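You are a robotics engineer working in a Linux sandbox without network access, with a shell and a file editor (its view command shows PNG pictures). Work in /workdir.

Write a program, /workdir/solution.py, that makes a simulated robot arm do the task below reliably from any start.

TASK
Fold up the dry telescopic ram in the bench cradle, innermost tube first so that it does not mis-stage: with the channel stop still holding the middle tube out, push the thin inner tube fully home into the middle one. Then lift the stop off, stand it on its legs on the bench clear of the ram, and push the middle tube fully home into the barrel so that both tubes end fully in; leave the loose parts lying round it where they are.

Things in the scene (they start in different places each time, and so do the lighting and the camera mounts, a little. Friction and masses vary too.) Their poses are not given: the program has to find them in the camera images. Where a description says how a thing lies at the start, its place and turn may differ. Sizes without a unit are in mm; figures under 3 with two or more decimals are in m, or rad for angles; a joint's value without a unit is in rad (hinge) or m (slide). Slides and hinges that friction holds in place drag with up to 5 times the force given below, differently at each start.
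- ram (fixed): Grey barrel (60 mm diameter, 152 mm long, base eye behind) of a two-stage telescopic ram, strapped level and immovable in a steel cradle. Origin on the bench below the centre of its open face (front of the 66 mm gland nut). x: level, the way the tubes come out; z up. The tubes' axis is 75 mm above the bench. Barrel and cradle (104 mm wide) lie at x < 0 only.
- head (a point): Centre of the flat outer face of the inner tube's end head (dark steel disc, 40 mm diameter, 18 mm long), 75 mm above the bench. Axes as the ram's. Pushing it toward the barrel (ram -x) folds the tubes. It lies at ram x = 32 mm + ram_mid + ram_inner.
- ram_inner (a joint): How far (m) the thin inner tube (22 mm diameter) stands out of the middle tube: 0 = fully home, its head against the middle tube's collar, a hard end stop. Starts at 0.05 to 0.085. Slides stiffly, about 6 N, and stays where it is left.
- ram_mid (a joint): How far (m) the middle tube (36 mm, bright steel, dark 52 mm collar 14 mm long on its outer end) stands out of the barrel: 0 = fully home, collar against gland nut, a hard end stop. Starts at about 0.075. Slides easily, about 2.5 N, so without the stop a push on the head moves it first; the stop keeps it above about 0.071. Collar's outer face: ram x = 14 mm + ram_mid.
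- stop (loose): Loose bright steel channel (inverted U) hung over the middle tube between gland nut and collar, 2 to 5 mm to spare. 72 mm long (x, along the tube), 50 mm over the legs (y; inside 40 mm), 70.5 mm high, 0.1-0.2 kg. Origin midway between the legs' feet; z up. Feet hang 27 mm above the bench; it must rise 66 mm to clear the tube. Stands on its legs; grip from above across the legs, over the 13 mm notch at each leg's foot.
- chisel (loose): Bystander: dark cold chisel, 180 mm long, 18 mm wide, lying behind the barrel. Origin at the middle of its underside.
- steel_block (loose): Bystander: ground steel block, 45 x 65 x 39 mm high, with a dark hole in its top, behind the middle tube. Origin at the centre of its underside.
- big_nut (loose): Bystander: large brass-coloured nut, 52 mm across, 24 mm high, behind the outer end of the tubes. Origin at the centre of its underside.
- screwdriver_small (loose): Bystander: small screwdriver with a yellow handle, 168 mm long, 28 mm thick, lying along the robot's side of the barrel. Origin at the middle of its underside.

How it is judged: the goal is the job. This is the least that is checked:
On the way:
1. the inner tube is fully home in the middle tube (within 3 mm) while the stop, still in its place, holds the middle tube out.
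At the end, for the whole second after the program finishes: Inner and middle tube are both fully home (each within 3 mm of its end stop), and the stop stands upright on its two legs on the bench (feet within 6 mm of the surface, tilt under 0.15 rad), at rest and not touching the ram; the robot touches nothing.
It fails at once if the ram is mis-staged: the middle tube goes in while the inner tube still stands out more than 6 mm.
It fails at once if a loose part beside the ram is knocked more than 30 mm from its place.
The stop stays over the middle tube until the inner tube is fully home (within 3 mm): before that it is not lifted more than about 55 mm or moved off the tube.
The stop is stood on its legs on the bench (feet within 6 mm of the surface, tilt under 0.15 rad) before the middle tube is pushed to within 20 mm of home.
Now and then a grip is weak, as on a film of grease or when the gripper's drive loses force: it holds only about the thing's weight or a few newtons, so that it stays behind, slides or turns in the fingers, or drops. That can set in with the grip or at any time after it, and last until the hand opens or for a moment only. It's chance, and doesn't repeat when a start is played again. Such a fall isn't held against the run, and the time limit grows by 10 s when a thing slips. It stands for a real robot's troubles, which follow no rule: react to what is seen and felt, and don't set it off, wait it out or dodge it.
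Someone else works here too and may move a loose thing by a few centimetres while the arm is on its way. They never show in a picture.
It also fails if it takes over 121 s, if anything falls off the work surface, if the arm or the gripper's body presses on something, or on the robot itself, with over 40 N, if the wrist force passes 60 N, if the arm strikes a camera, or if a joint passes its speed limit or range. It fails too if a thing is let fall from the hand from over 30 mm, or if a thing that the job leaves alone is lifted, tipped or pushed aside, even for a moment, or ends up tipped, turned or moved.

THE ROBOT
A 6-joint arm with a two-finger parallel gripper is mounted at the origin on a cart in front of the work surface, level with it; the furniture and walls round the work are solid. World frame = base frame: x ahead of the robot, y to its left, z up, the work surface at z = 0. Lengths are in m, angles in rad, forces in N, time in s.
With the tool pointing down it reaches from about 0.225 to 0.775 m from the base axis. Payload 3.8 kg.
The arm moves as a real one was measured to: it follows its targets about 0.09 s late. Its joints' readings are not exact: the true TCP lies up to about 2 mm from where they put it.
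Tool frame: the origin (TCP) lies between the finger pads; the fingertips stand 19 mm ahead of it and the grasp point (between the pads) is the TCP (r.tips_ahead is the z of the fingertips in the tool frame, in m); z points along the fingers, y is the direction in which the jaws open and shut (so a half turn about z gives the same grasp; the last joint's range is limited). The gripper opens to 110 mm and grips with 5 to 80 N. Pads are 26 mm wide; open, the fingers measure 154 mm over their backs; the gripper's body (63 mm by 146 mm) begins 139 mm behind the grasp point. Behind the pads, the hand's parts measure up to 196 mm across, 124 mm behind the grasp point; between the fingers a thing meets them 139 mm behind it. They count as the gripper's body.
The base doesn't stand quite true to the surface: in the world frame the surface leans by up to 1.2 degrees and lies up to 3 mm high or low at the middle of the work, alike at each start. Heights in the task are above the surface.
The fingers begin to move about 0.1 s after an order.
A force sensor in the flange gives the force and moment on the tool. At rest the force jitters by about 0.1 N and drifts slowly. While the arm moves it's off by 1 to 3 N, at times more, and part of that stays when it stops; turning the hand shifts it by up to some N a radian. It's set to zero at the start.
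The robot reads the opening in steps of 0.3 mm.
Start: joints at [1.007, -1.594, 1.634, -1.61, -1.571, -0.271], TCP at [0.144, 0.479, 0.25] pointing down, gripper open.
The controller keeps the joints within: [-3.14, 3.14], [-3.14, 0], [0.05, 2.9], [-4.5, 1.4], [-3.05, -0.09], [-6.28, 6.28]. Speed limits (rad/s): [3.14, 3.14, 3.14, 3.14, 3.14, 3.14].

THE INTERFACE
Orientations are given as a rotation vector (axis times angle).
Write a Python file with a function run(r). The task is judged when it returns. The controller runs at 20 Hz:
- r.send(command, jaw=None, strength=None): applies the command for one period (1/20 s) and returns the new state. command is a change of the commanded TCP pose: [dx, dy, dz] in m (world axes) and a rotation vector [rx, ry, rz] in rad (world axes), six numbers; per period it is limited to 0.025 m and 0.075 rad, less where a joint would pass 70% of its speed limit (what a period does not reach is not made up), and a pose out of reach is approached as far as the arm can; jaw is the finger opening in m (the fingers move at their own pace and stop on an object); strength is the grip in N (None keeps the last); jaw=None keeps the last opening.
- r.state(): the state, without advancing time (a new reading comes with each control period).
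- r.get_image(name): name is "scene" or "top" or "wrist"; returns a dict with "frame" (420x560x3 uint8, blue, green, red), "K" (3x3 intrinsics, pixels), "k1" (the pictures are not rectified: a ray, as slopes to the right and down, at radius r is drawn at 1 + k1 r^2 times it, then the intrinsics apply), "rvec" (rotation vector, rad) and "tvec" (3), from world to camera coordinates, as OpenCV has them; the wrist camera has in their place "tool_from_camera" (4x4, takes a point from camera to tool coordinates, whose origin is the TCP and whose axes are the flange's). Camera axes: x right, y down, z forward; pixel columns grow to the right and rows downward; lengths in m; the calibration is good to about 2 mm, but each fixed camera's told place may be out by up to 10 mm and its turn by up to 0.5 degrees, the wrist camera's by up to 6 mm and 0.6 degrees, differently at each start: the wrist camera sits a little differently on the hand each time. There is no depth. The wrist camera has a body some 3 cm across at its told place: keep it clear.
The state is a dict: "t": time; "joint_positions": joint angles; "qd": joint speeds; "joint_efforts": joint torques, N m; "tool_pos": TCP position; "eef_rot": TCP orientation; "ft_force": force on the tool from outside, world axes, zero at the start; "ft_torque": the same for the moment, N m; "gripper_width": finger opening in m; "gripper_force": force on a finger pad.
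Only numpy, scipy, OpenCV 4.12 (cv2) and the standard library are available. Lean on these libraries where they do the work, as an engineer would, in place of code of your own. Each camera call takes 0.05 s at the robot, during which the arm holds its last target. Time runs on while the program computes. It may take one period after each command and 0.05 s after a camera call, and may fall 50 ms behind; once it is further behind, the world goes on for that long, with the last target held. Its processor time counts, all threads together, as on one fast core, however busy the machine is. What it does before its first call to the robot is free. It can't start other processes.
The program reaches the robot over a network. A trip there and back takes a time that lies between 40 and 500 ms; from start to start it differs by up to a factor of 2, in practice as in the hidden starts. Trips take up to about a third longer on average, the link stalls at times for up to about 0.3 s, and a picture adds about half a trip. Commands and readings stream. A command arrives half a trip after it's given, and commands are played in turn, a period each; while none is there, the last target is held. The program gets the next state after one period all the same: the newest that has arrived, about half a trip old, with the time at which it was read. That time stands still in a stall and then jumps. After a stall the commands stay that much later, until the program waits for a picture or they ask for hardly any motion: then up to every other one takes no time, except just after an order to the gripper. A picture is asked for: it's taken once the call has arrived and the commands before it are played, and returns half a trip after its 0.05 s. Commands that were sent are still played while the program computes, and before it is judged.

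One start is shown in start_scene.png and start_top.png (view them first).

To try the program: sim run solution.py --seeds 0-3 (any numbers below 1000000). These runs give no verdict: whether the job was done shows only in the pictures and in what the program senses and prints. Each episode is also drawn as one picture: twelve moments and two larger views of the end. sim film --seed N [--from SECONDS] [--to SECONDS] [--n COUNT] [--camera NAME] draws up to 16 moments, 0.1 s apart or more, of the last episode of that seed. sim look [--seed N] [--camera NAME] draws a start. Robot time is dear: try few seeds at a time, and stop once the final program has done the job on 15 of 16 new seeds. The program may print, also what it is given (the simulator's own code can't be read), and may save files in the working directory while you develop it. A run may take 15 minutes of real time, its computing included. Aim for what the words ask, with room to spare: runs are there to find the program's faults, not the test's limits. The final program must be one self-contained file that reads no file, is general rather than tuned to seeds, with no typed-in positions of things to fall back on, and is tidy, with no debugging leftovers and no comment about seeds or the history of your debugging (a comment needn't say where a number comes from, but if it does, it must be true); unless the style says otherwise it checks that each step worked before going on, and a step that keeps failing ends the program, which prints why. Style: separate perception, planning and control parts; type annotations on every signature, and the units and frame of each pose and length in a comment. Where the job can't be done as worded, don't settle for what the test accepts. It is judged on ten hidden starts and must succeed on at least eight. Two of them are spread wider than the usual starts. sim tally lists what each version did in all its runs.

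View /workdir/start_scene.png

View /workdir/start_top.png

```bash
cd /workdir; ls -la; sim --help; sim run --help; sim look --help; sim film --help; nproc; python3 -V
```

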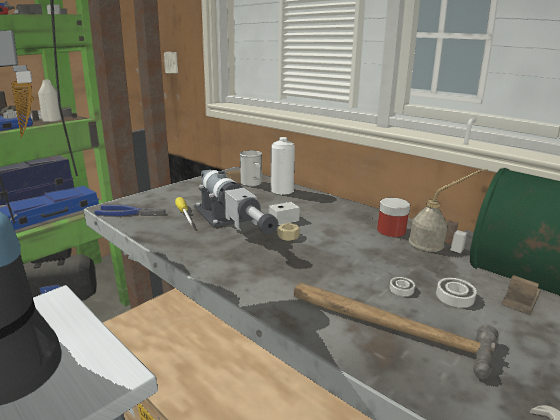

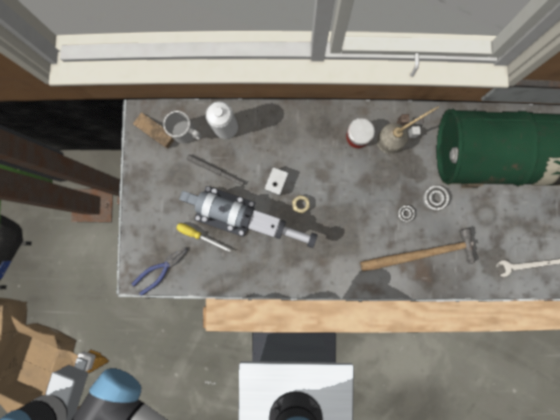

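```text
total 584
drwxr-xr-x  3 agent agent   4096 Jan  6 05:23 .
drwxr-xr-x 23 root  root    4096 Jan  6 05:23 ..
drwxr-xr-x  2 agent agent   4096 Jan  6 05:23 pics
-rw-r--r--  1 agent agent 338543 Jan  1  1970 start_scene.png
-rw-r--r--  1 agent agent 242698 Jan  1  1970 start_top.png
usage: sim [-h] {run,look,film,tally} ...

positional arguments:
  {run,look,film,tally}

options:
  -h, --help            show this help message and exit
usage: sim run [-h] [--seeds SEEDS] [--film] program

positional arguments:
  program

options:
  -h, --help     show this help message and exit
  --seeds SEEDS
  --film
usage: sim look [-h] [--seed SEED] [--camera CAMERA]

options:
  -h, --help       show this help message and exit
  --seed SEED
  --camera CAMERA
usage: sim film [-h] [--seed SEED] [--from START] [--to STOP] [--n N]
                [--camera CAMERA]

options:
  -h, --help       show this help message and exit
  --seed SEED
  --from START
  --to STOP
  --n N
  --camera CAMERA
4
Python 3.13.15
```

```bash
cd /workdir; for s in 0 1 2 3 4 5; do sim look --seed $s --camera top; done; sim look --seed 0 --camera wrist; sim look --seed 0; ls -la pics
```

```text
picture: /workdir/pics/look_1.png
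picture: /workdir/pics/look_2.png
picture: /workdir/pics/look_3.png
picture: /workdir/pics/look_4.png
picture: /workdir/pics/look_5.png
picture: /workdir/pics/look_6.png
picture: /workdir/pics/look_7.png
picture: /workdir/pics/look_8.png
total 2116
drwxr-xr-x 2 agent agent   4096 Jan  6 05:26 .
drwxr-xr-x 3 agent agent   4096 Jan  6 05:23 ..
-rw-r--r-- 1 agent agent 240596 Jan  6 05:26 look_1.png
-rw-r--r-- 1 agent agent 241498 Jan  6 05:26 look_2.png
-rw-r--r-- 1 agent agent 251018 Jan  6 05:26 look_3.png
-rw-r--r-- 1 agent agent 240116 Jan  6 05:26 look_4.png
-rw-r--r-- 1 agent agent 244077 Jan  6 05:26 look_5.png
-rw-r--r-- 1 agent agent 244022 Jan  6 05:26 look_6.png
-rw-r--r-- 1 agent agent 344395 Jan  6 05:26 look_7.png
-rw-r--r-- 1 agent agent 337029 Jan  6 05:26 look_8.png
```

```bash
cd /workdir; python3 -c "
import cv2,numpy as np
I=[cv2.imread(f'pics/look_{i}.png') for i in range(1,9)]
print([i.shape for i in I])
cv2.imwrite('m.png',np.vstack([np.hstack(I[0:3]),np.hstack(I[3:6])]))
"
```

View /workdir/m.png

View /workdir/pics/look_7.png

```text
[(420, 560, 3), (420, 560, 3), (420, 560, 3), (420, 560, 3), (420, 560, 3), (420, 560, 3), (420, 560, 3), (420, 560, 3)]
```

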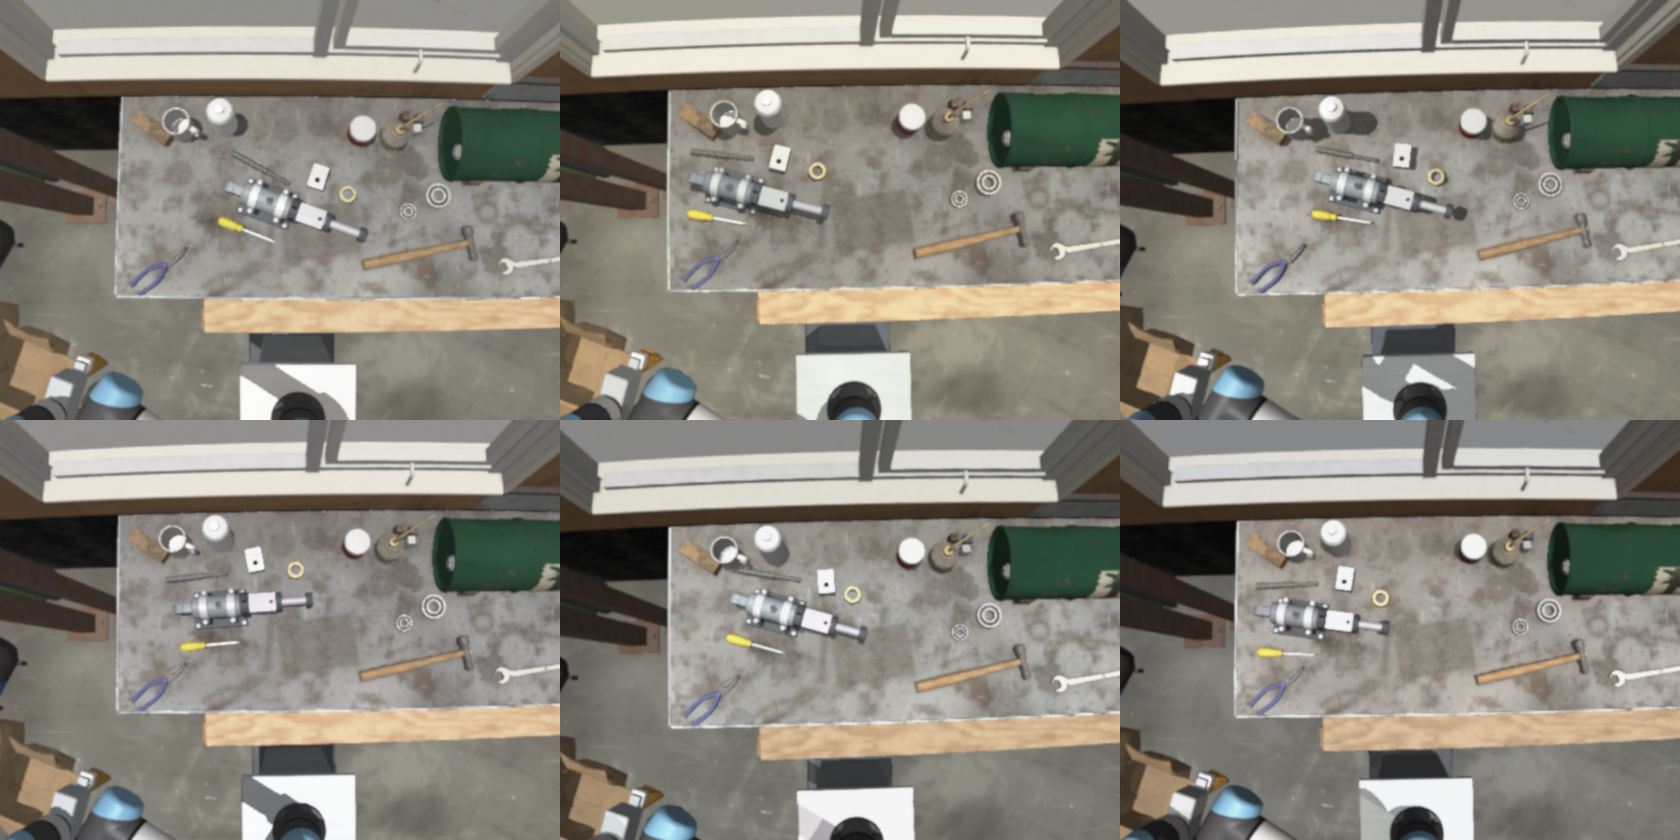

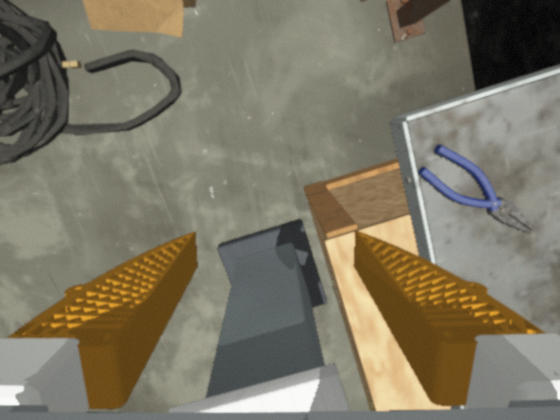

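```bash
cd /workdir; mkdir -p d; cat > probe.py <<'E'
import numpy as np, pickle, time
def run(r):
    np.set_printoptions(precision=4,suppress=True)
    s=r.state(); print(s, r.tips_ahead, [a for a in dir(r) if not a.startswith('_')])
    out={}
    for n in ['top','scene','wrist']:
        im=r.get_image(n); out[n]=im
        print(n,{k:v for k,v in im.items() if k!='frame'}, r.state()['t'])
    pickle.dump(out,open(f'd/p0_{int(time.time()*1000)}.pk','wb'))
E
sim run probe.py --seeds 0; ls d
```

```text
seed 0: ran (3.04 s)
  peaks (forces smoothed over 0.04 s; joint_speed as a share of its limit): {'wrist_N': 0.03, 'joint_speed': 0.0}
  printed:
    {'t': 0.0, 'joint_positions': array([ 1.0067, -1.5943,  1.6339, -1.6103, -1.5708, -0.2714]), 'qd': array([ 0.0011, -0.0006, -0.0022, -0.0007, -0.0021,  0.0002]), 'joint_efforts': array([ -0.0505, -23.9477, -24.5059,  -2.8178,  -0.0436,   0.0155]), 'tool_pos': array([0.1443, 0.4787, 0.2501]), 'eef_rot': array([ 1.8737, -2.5217,  0.    ]), 'ft_force': array([0., 0., 0.]), 'ft_torque': array([-0.0001, -0.001 ,  0.0006]), 'gripper_force': 0.0, 'gripper_width': 0.110432} 0.019 ['IKError', 'get_image', 'send', 'state', 'tips_ahead']
    top {'K': array([[496.1422,   0.    , 280.366 ],
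           [  0.    , 496.1422, 211.4482],
           [  0.    ,   0.    ,   1.    ]]), 'k1': -0.11525701255202159, 'rvec': array([ 2.1738, -2.1756,  0.0637]), 'tvec': array([0.0518, 0.5762, 1.3457])} 0.3917
    scene {'K': array([[390.9141,   0.    , 274.3114],
           [  0.    , 390.9141, 208.422 ],
           [  0.    ,   0.    ,   1.    ]]), 'k1': -0.106459948626039, 'rvec': array([ 1.7969, -0.7854,  0.4773]), 'tvec': array([-0.3682,  0.2285,  0.5265])} 0.9833
    wrist {'K': array([[333.4031,   0.    , 275.4622],
           [  0.    , 333.4031, 207.3485],
           [  0.    ,   0.    ,   1.    ]]), 'k1': -0.019953802281332547, 'tool_from_camera': array([[-0.    ,  0.9696,  0.2447, -0.0809],
           [-1.    , -0.    , -0.0001, -0.0018],
           [-0.0001, -0.2447,  0.9696, -0.2027],
           [ 0.    ,  0.    ,  0.    ,  1.    ]])} 1.575
1 run
p0_1799213223174.pk
```

```bash
cd /workdir; cat > probe.py <<'E'
import numpy as np, pickle, time
from scipy.spatial.transform import Rotation as R
def down(yaw): return R.from_euler('z',yaw)*R.from_euler('x',np.pi)
def run(r):
    np.set_printoptions(precision=4,suppress=True)
    s=r.state(); P=[s['tool_pos'].copy(),R.from_rotvec(s['eef_rot'])]
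    out=[]
    def snap(n):
        im=r.get_image(n); im['state']=r.state(); im['name']=n; out.append(im)
    def move(p,rot,jaw=None):
        p=np.array(p); d=p-P[0]; w=(rot*P[1].inv()).as_rotvec()
        n=int(max(np.linalg.norm(d)/0.25,np.linalg.norm(w)/0.8,0.3)*20*1.5)
        u=np.linspace(0,1,n+1); u=u*u*(3-2*u)
        for k in np.diff(u): r.send(np.r_[d*k,w*k],jaw=jaw)
        P[0]=p;P[1]=rot
        for i in range(16): s=r.send(np.zeros(6))
        print(s['t'],s['tool_pos']-p,(R.from_rotvec(s['eef_rot'])*rot.inv()).as_rotvec(),s['ft_force'],s['joint_positions'])
    snap('top');snap('scene')
    move([0.5,0.06,0.28],down(-np.pi/2)); snap('wrist')
    move([0.53,0.03,0.17],down(-np.pi/2)); snap('wrist');snap('scene');snap('top')
    move([0.53,0.03,0.17],down(0)); snap('wrist');snap('scene')
    move([0.53,0.03,0.17],down(-np.pi/2),jaw=0); snap('wrist');snap('scene')
    pickle.dump(out,open(f'd/p1_{int(time.time()*1000)}.pk','wb'))
E
sim run probe.py --seeds 0-1; ls d
python3 -c "
import cv2,numpy as np,pickle,glob
for j,f in enumerate(sorted(glob.glob('d/p1*'))):
  o=pickle.load(open(f,'rb'))
  W=[cv2.resize(i['frame'],None,fx=1.6,fy=1.6,interpolation=cv2.INTER_CUBIC) for i in o if i['name']=='wrist']
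  cv2.imwrite(f'm{j}.png',np.vstack([np.hstack(W[:2]),np.hstack(W[2:])]))
  W=[cv2.resize(i['frame'][40:320,100:400],None,fx=3,fy=3,interpolation=cv2.INTER_CUBIC) for i in o if i['name']=='scene']
  cv2.imwrite(f's{j}.png',np.vstack([np.hstack(W[:2]),np.hstack(W[2:])]))
  print(o[2]['tool_from_camera'],o[2]['K'])
"
```

```text
seed 0: ran (20.32 s)
  peaks (forces smoothed over 0.04 s; joint_speed as a share of its limit): {'wrist_N': 3.13, 'joint_speed': 0.26}
  printed:
    5.0833 [-0. -0. -0.] [ 0.0001  0.0001 -0.0001] [-3.4564  0.5602 -0.183 ] [-0.15   -1.5856  1.549  -1.5341 -1.5708 -1.7207]
    7.2917 [-0.      0.0001  0.    ] [ 0.0001 -0.      0.    ] [-3.4854  0.6263  0.1102] [-0.1986 -1.4927  1.7358 -1.814  -1.5707 -1.7694]
    12.75 [-0.      0.0001  0.    ] [0.0001 0.0001 0.    ] [-12.6937 -10.9799   0.5101] [-0.1986 -1.4926  1.7358 -1.8139 -1.5707 -3.3402]
    17.675 [-0.  0.  0.] [ 0. -0.  0.] [-3.2592 -0.0175  0.1066] [-0.1986 -1.4926  1.7358 -1.814  -1.5708 -1.7694]
seed 1: ran (21.96 s)
  peaks (forces smoothed over 0.04 s; joint_speed as a share of its limit): {'wrist_N': 1.85, 'joint_speed': 0.26}
  printed:
    5.35 [-0. -0. -0.] [ 0.      0.0001 -0.0001] [1.3079 2.2515 0.1241] [-0.15   -1.5856  1.5491 -1.5342 -1.5708 -1.7207]
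    7.6833 [-0. -0. -0.] [-0.      0.0001  0.    ] [1.18   1.596  0.5032] [-0.1987 -1.4926  1.7359 -1.814  -1.5709 -1.7695]
    13.6167 [0. 0. 0.] [ 0.     -0.     -0.0001] [ 0.0466 11.5181  0.4351] [-0.1987 -1.4926  1.7358 -1.814  -1.5708 -3.3402]
    18.8333 [-0. -0.  0.] [ 0.     -0.      0.0001] [1.3053 1.7202 0.2908] [-0.1987 -1.4927  1.7358 -1.814  -1.5708 -1.7696]
seed 0 drawn, picture: /workdir/pics/film_3_0.png
seed 1 drawn, picture: /workdir/pics/film_3_1.png
2 run
p0_1799213223174.pk
p1_1799213284823.pk
p1_1799213285805.pk
[[-3.80076561e-05  9.69588710e-01  2.44740130e-01 -8.09201145e-02]
 [-9.99999991e-01 -5.41771680e-06 -1.33834605e-04 -1.78687026e-03]
 [-1.28438590e-04 -2.44740133e-01  9.69588702e-01 -2.02708003e-01]
 [ 0.00000000e+00  0.00000000e+00  0.00000000e+00  1.00000000e+00]] [[333.40311039   0.         275.46220049]
 [  0.         333.40311039 207.34853918]
 [  0.           0.           1.        ]]
[[-3.80076561e-05  9.69588710e-01  2.44740130e-01 -8.09198653e-02]
 [-9.99999991e-01 -5.41771680e-06 -1.33834605e-04 -1.78933100e-03]
 [-1.28438590e-04 -2.44740133e-01  9.69588702e-01 -2.02706966e-01]
 [ 0.00000000e+00  0.00000000e+00  0.00000000e+00  1.00000000e+00]] [[333.40311039   0.         275.46220049]
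 [  0.         333.40311039 207.34853918]
 [  0.           0.           1.        ]]
```

View /workdir/m0.png

View /workdir/m1.png

View /workdir/s0.png

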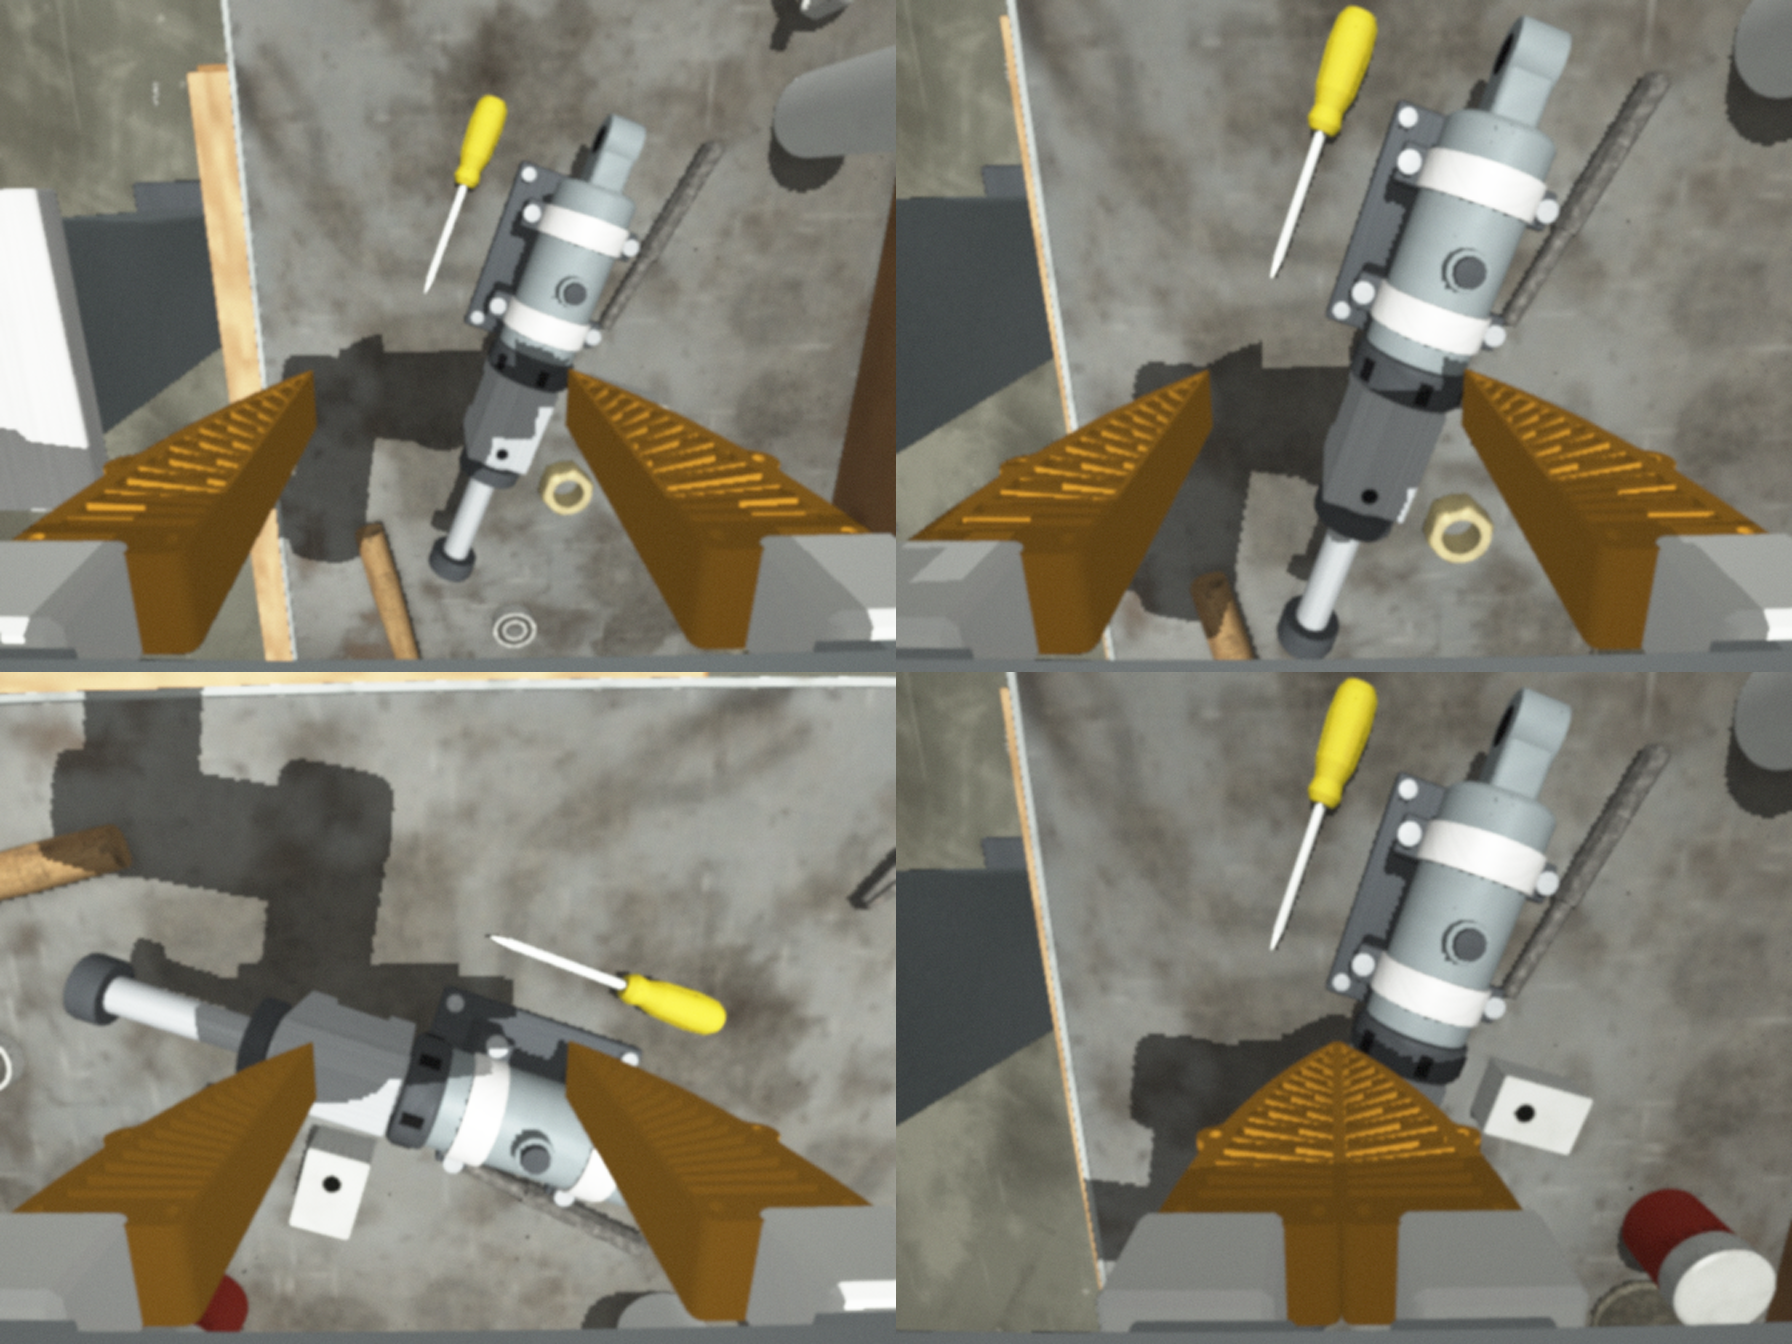

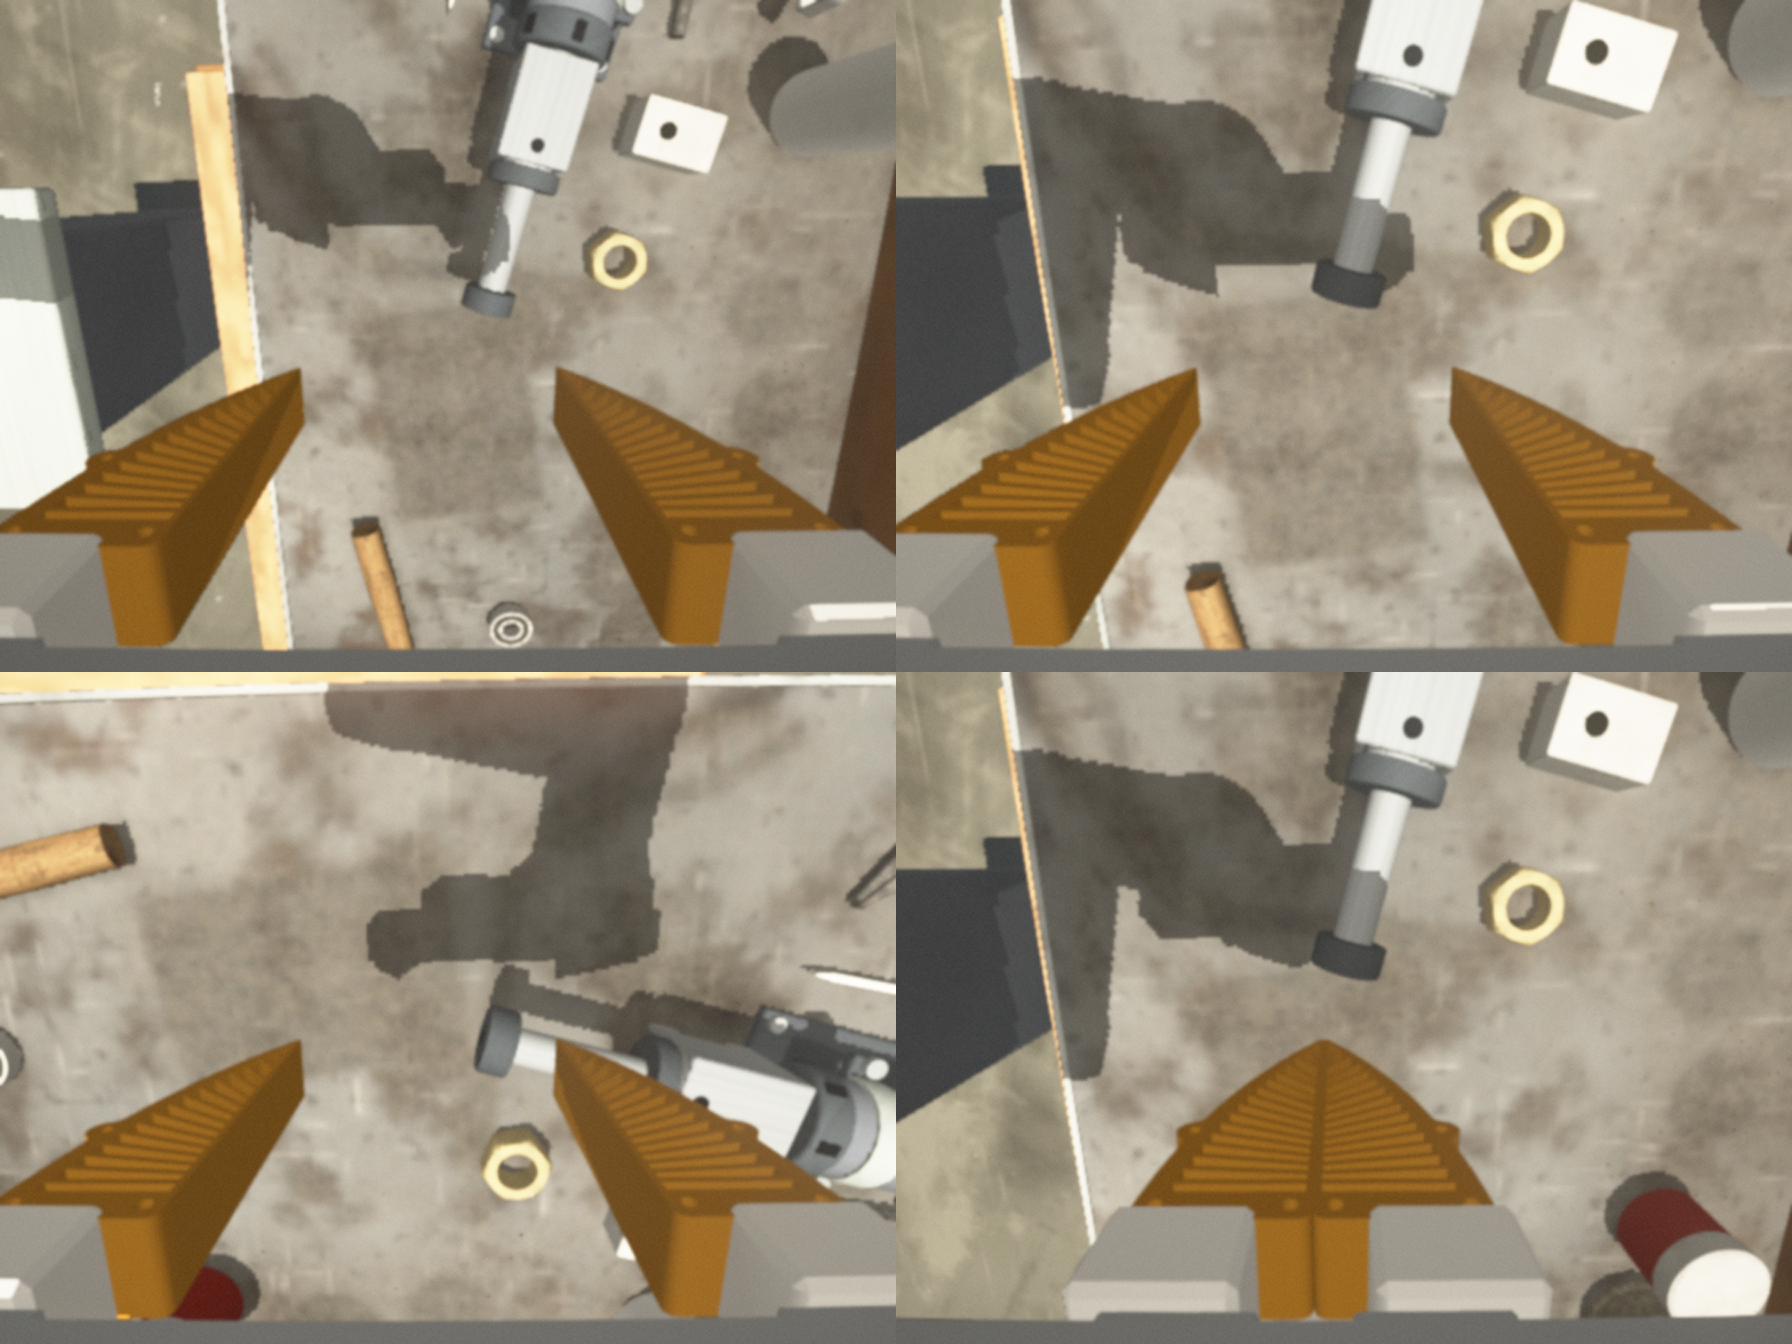

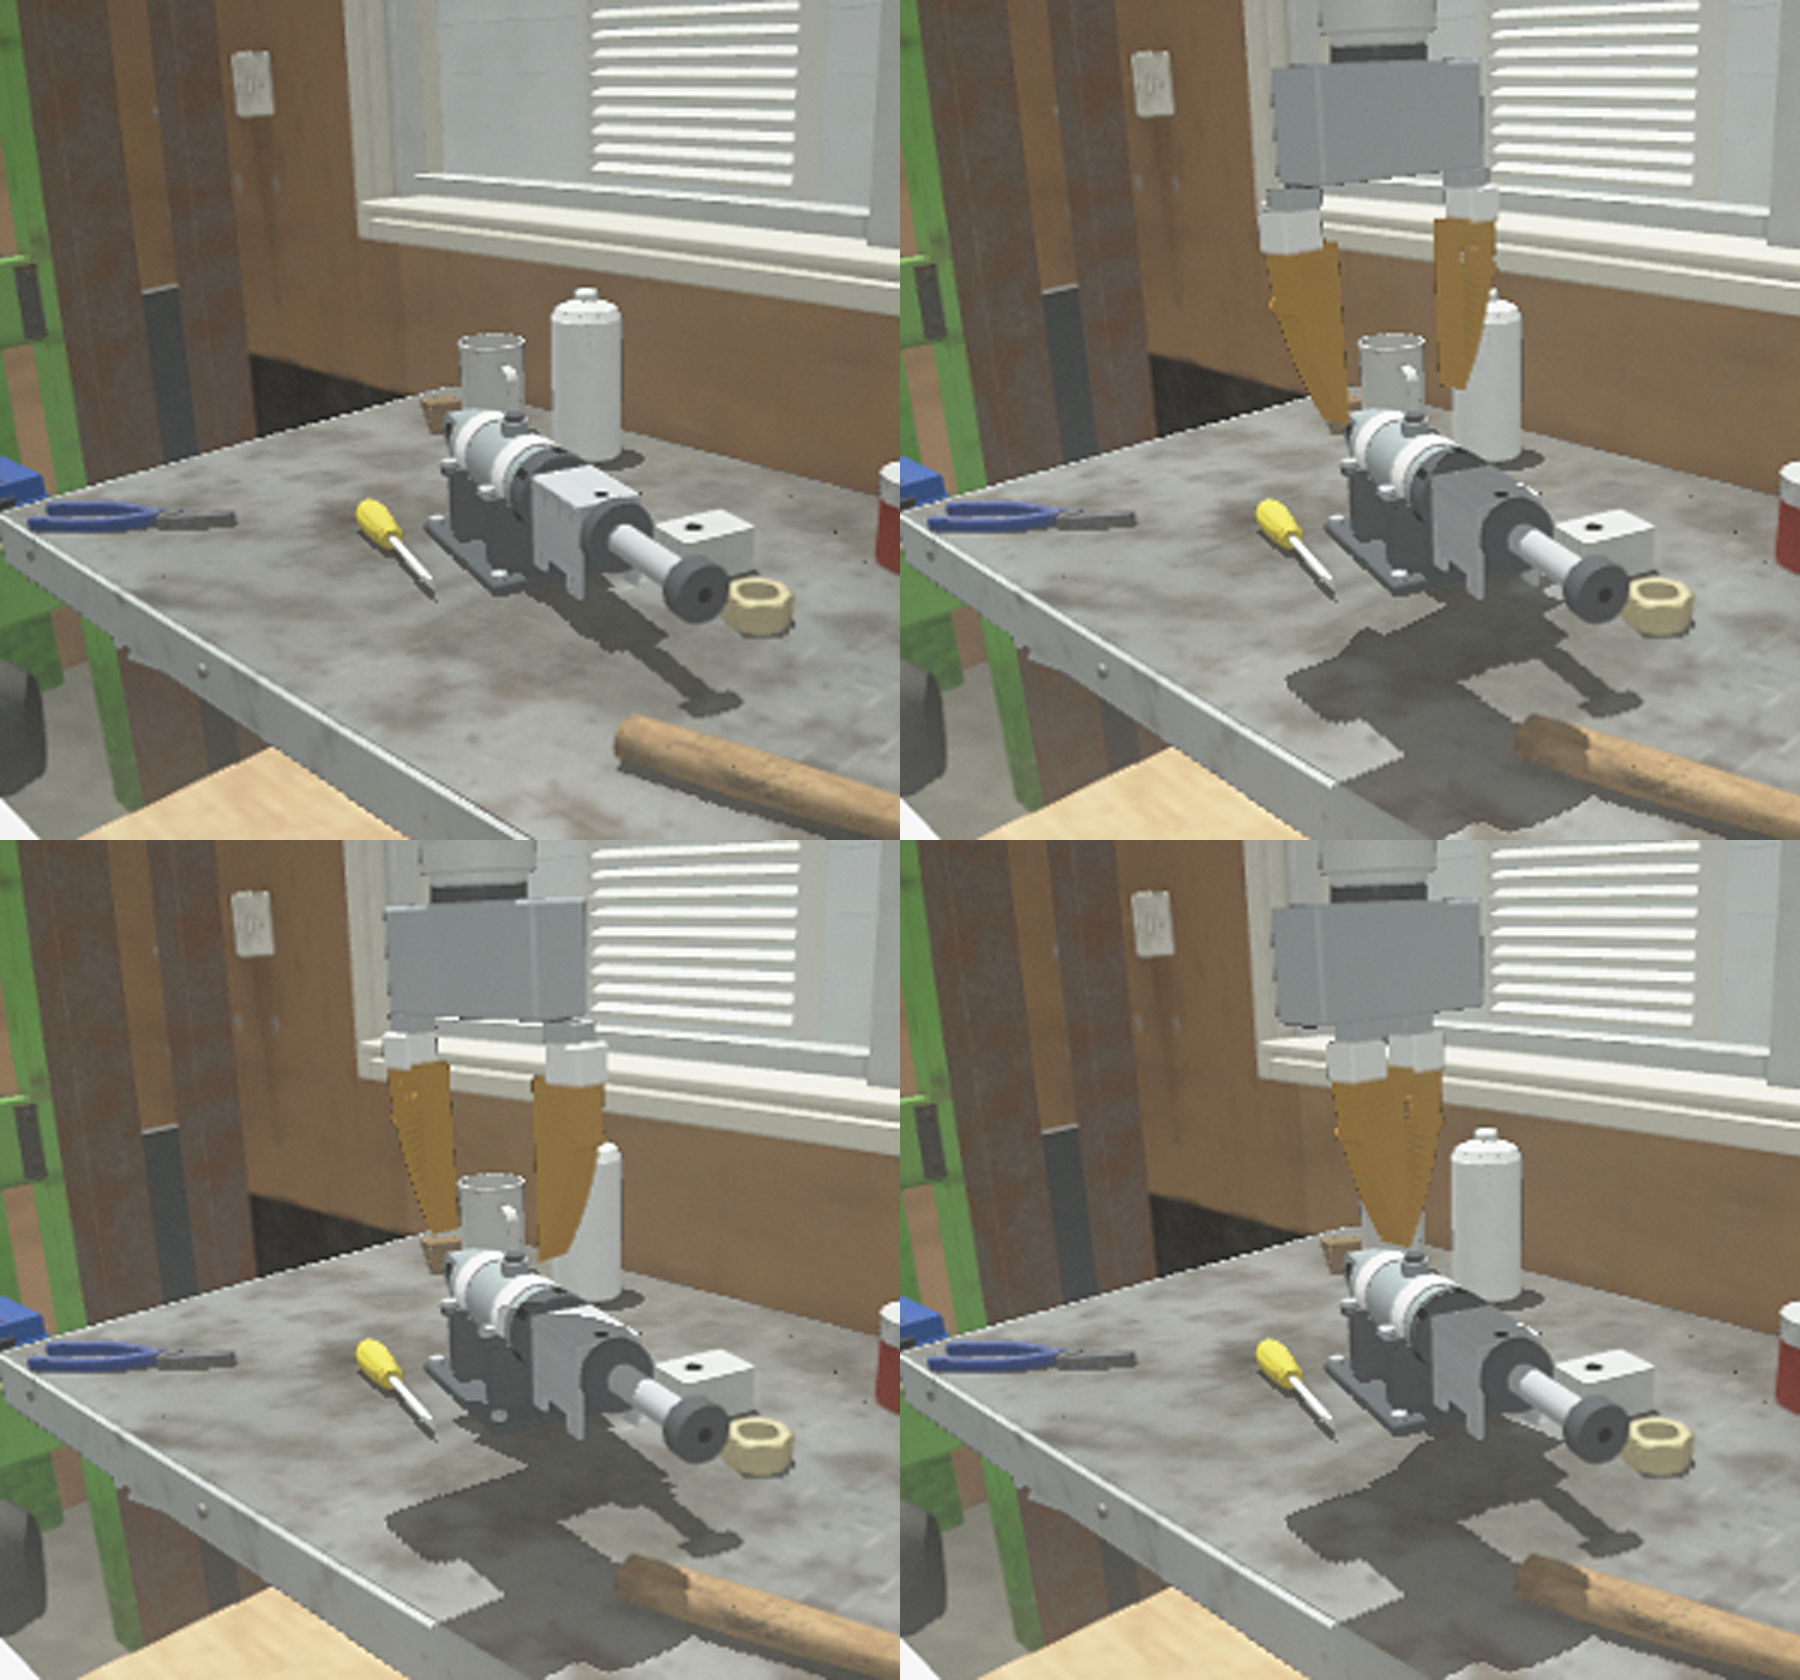

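```bash
cd /workdir; cat > u.py <<'E'
import cv2,numpy as np,pickle,glob
from scipy.spatial.transform import Rotation as R
def cam(im):
    if 'rvec' in im:
        T=np.eye(4);T[:3,:3]=R.from_rotvec(im['rvec']).as_matrix();T[:3,3]=im['tvec']
    else:
        s=im['state'];W=np.eye(4);W[:3,:3]=R.from_rotvec(s['eef_rot']).as_matrix();W[:3,3]=s['tool_pos']
        T=np.linalg.inv(W@im['tool_from_camera'])
    return cv2.undistort(im['frame'],im['K'],np.array([im['k1'],0,0,0])),im['K']@T[:3],np.linalg.inv(T)
def plan(im,o,yaw,z,xr,yr,px):
    f,P,_=cam(im);c,s=np.cos(yaw),np.sin(yaw)
    A=np.array([[c,-s,o[0]],[s,c,o[1]],[0,0,z],[0,0,1]])@np.array([[px,0,xr[0]],[0,-px,yr[1]],[0,0,1]])
    return cv2.warpPerspective(f,P@A,(int((xr[1]-xr[0])/px),int((yr[1]-yr[0])/px)),flags=cv2.WARP_INVERSE_MAP|cv2.INTER_CUBIC)
E
python3 -c "
from u import *
O=[pickle.load(open(f,'rb')) for f in sorted(glob.glob('d/p1*'))]
print(cam(O[0][0])[2],cam(O[0][1])[2])
I=[]
for o in O:
  a=plan(o[0],(0,0),-np.pi/2,0,(-.45,.45),(.25,.9),.001)
  for k in range(-400,450,100): cv2.line(a,(450+k,0),(450+k,650),(0,0,255),1)
  for k in range(0,650,100): cv2.line(a,(0,k),(900,k),(0,0,255),1)
  I.append(a)
cv2.imwrite('m.png',np.hstack(I))
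o=O[0]
a=[plan(o[k],(.5,.03),-np.pi/2-0.35,.0975,(-.25,.25),(-.07,.13),.0004) for k in (0,2,3)]
cv2.imwrite('m0.png',np.vstack(a))
cv2.imwrite('m1.png',np.vstack([np.hstack([cv2.resize(o[k]['frame'][215:285,160:390],None,fx=4,fy=4,interpolation=cv2.INTER_NEAREST) for k in (2,6)]) for o in O]))
"
```

View /workdir/m.png

View /workdir/m0.png

View /workdir/m1.png

```text
[[-1.95999883e-04 -9.97147617e-01  7.54757715e-02  4.73010192e-01]
 [-9.99854836e-01  1.48131425e-03  1.69738913e-02  2.81455871e-02]
 [-1.70372786e-02 -7.54614883e-02 -9.97003157e-01  1.38605274e+00]
 [ 0.00000000e+00  0.00000000e+00  0.00000000e+00  1.00000000e+00]] [[ 0.70293856 -0.28314468  0.65246186 -0.01995243]
 [-0.70954844 -0.21573913  0.67081863 -0.56515497]
 [-0.04917717 -0.93449758 -0.35255622  0.38106593]
 [ 0.          0.          0.          1.        ]]
```

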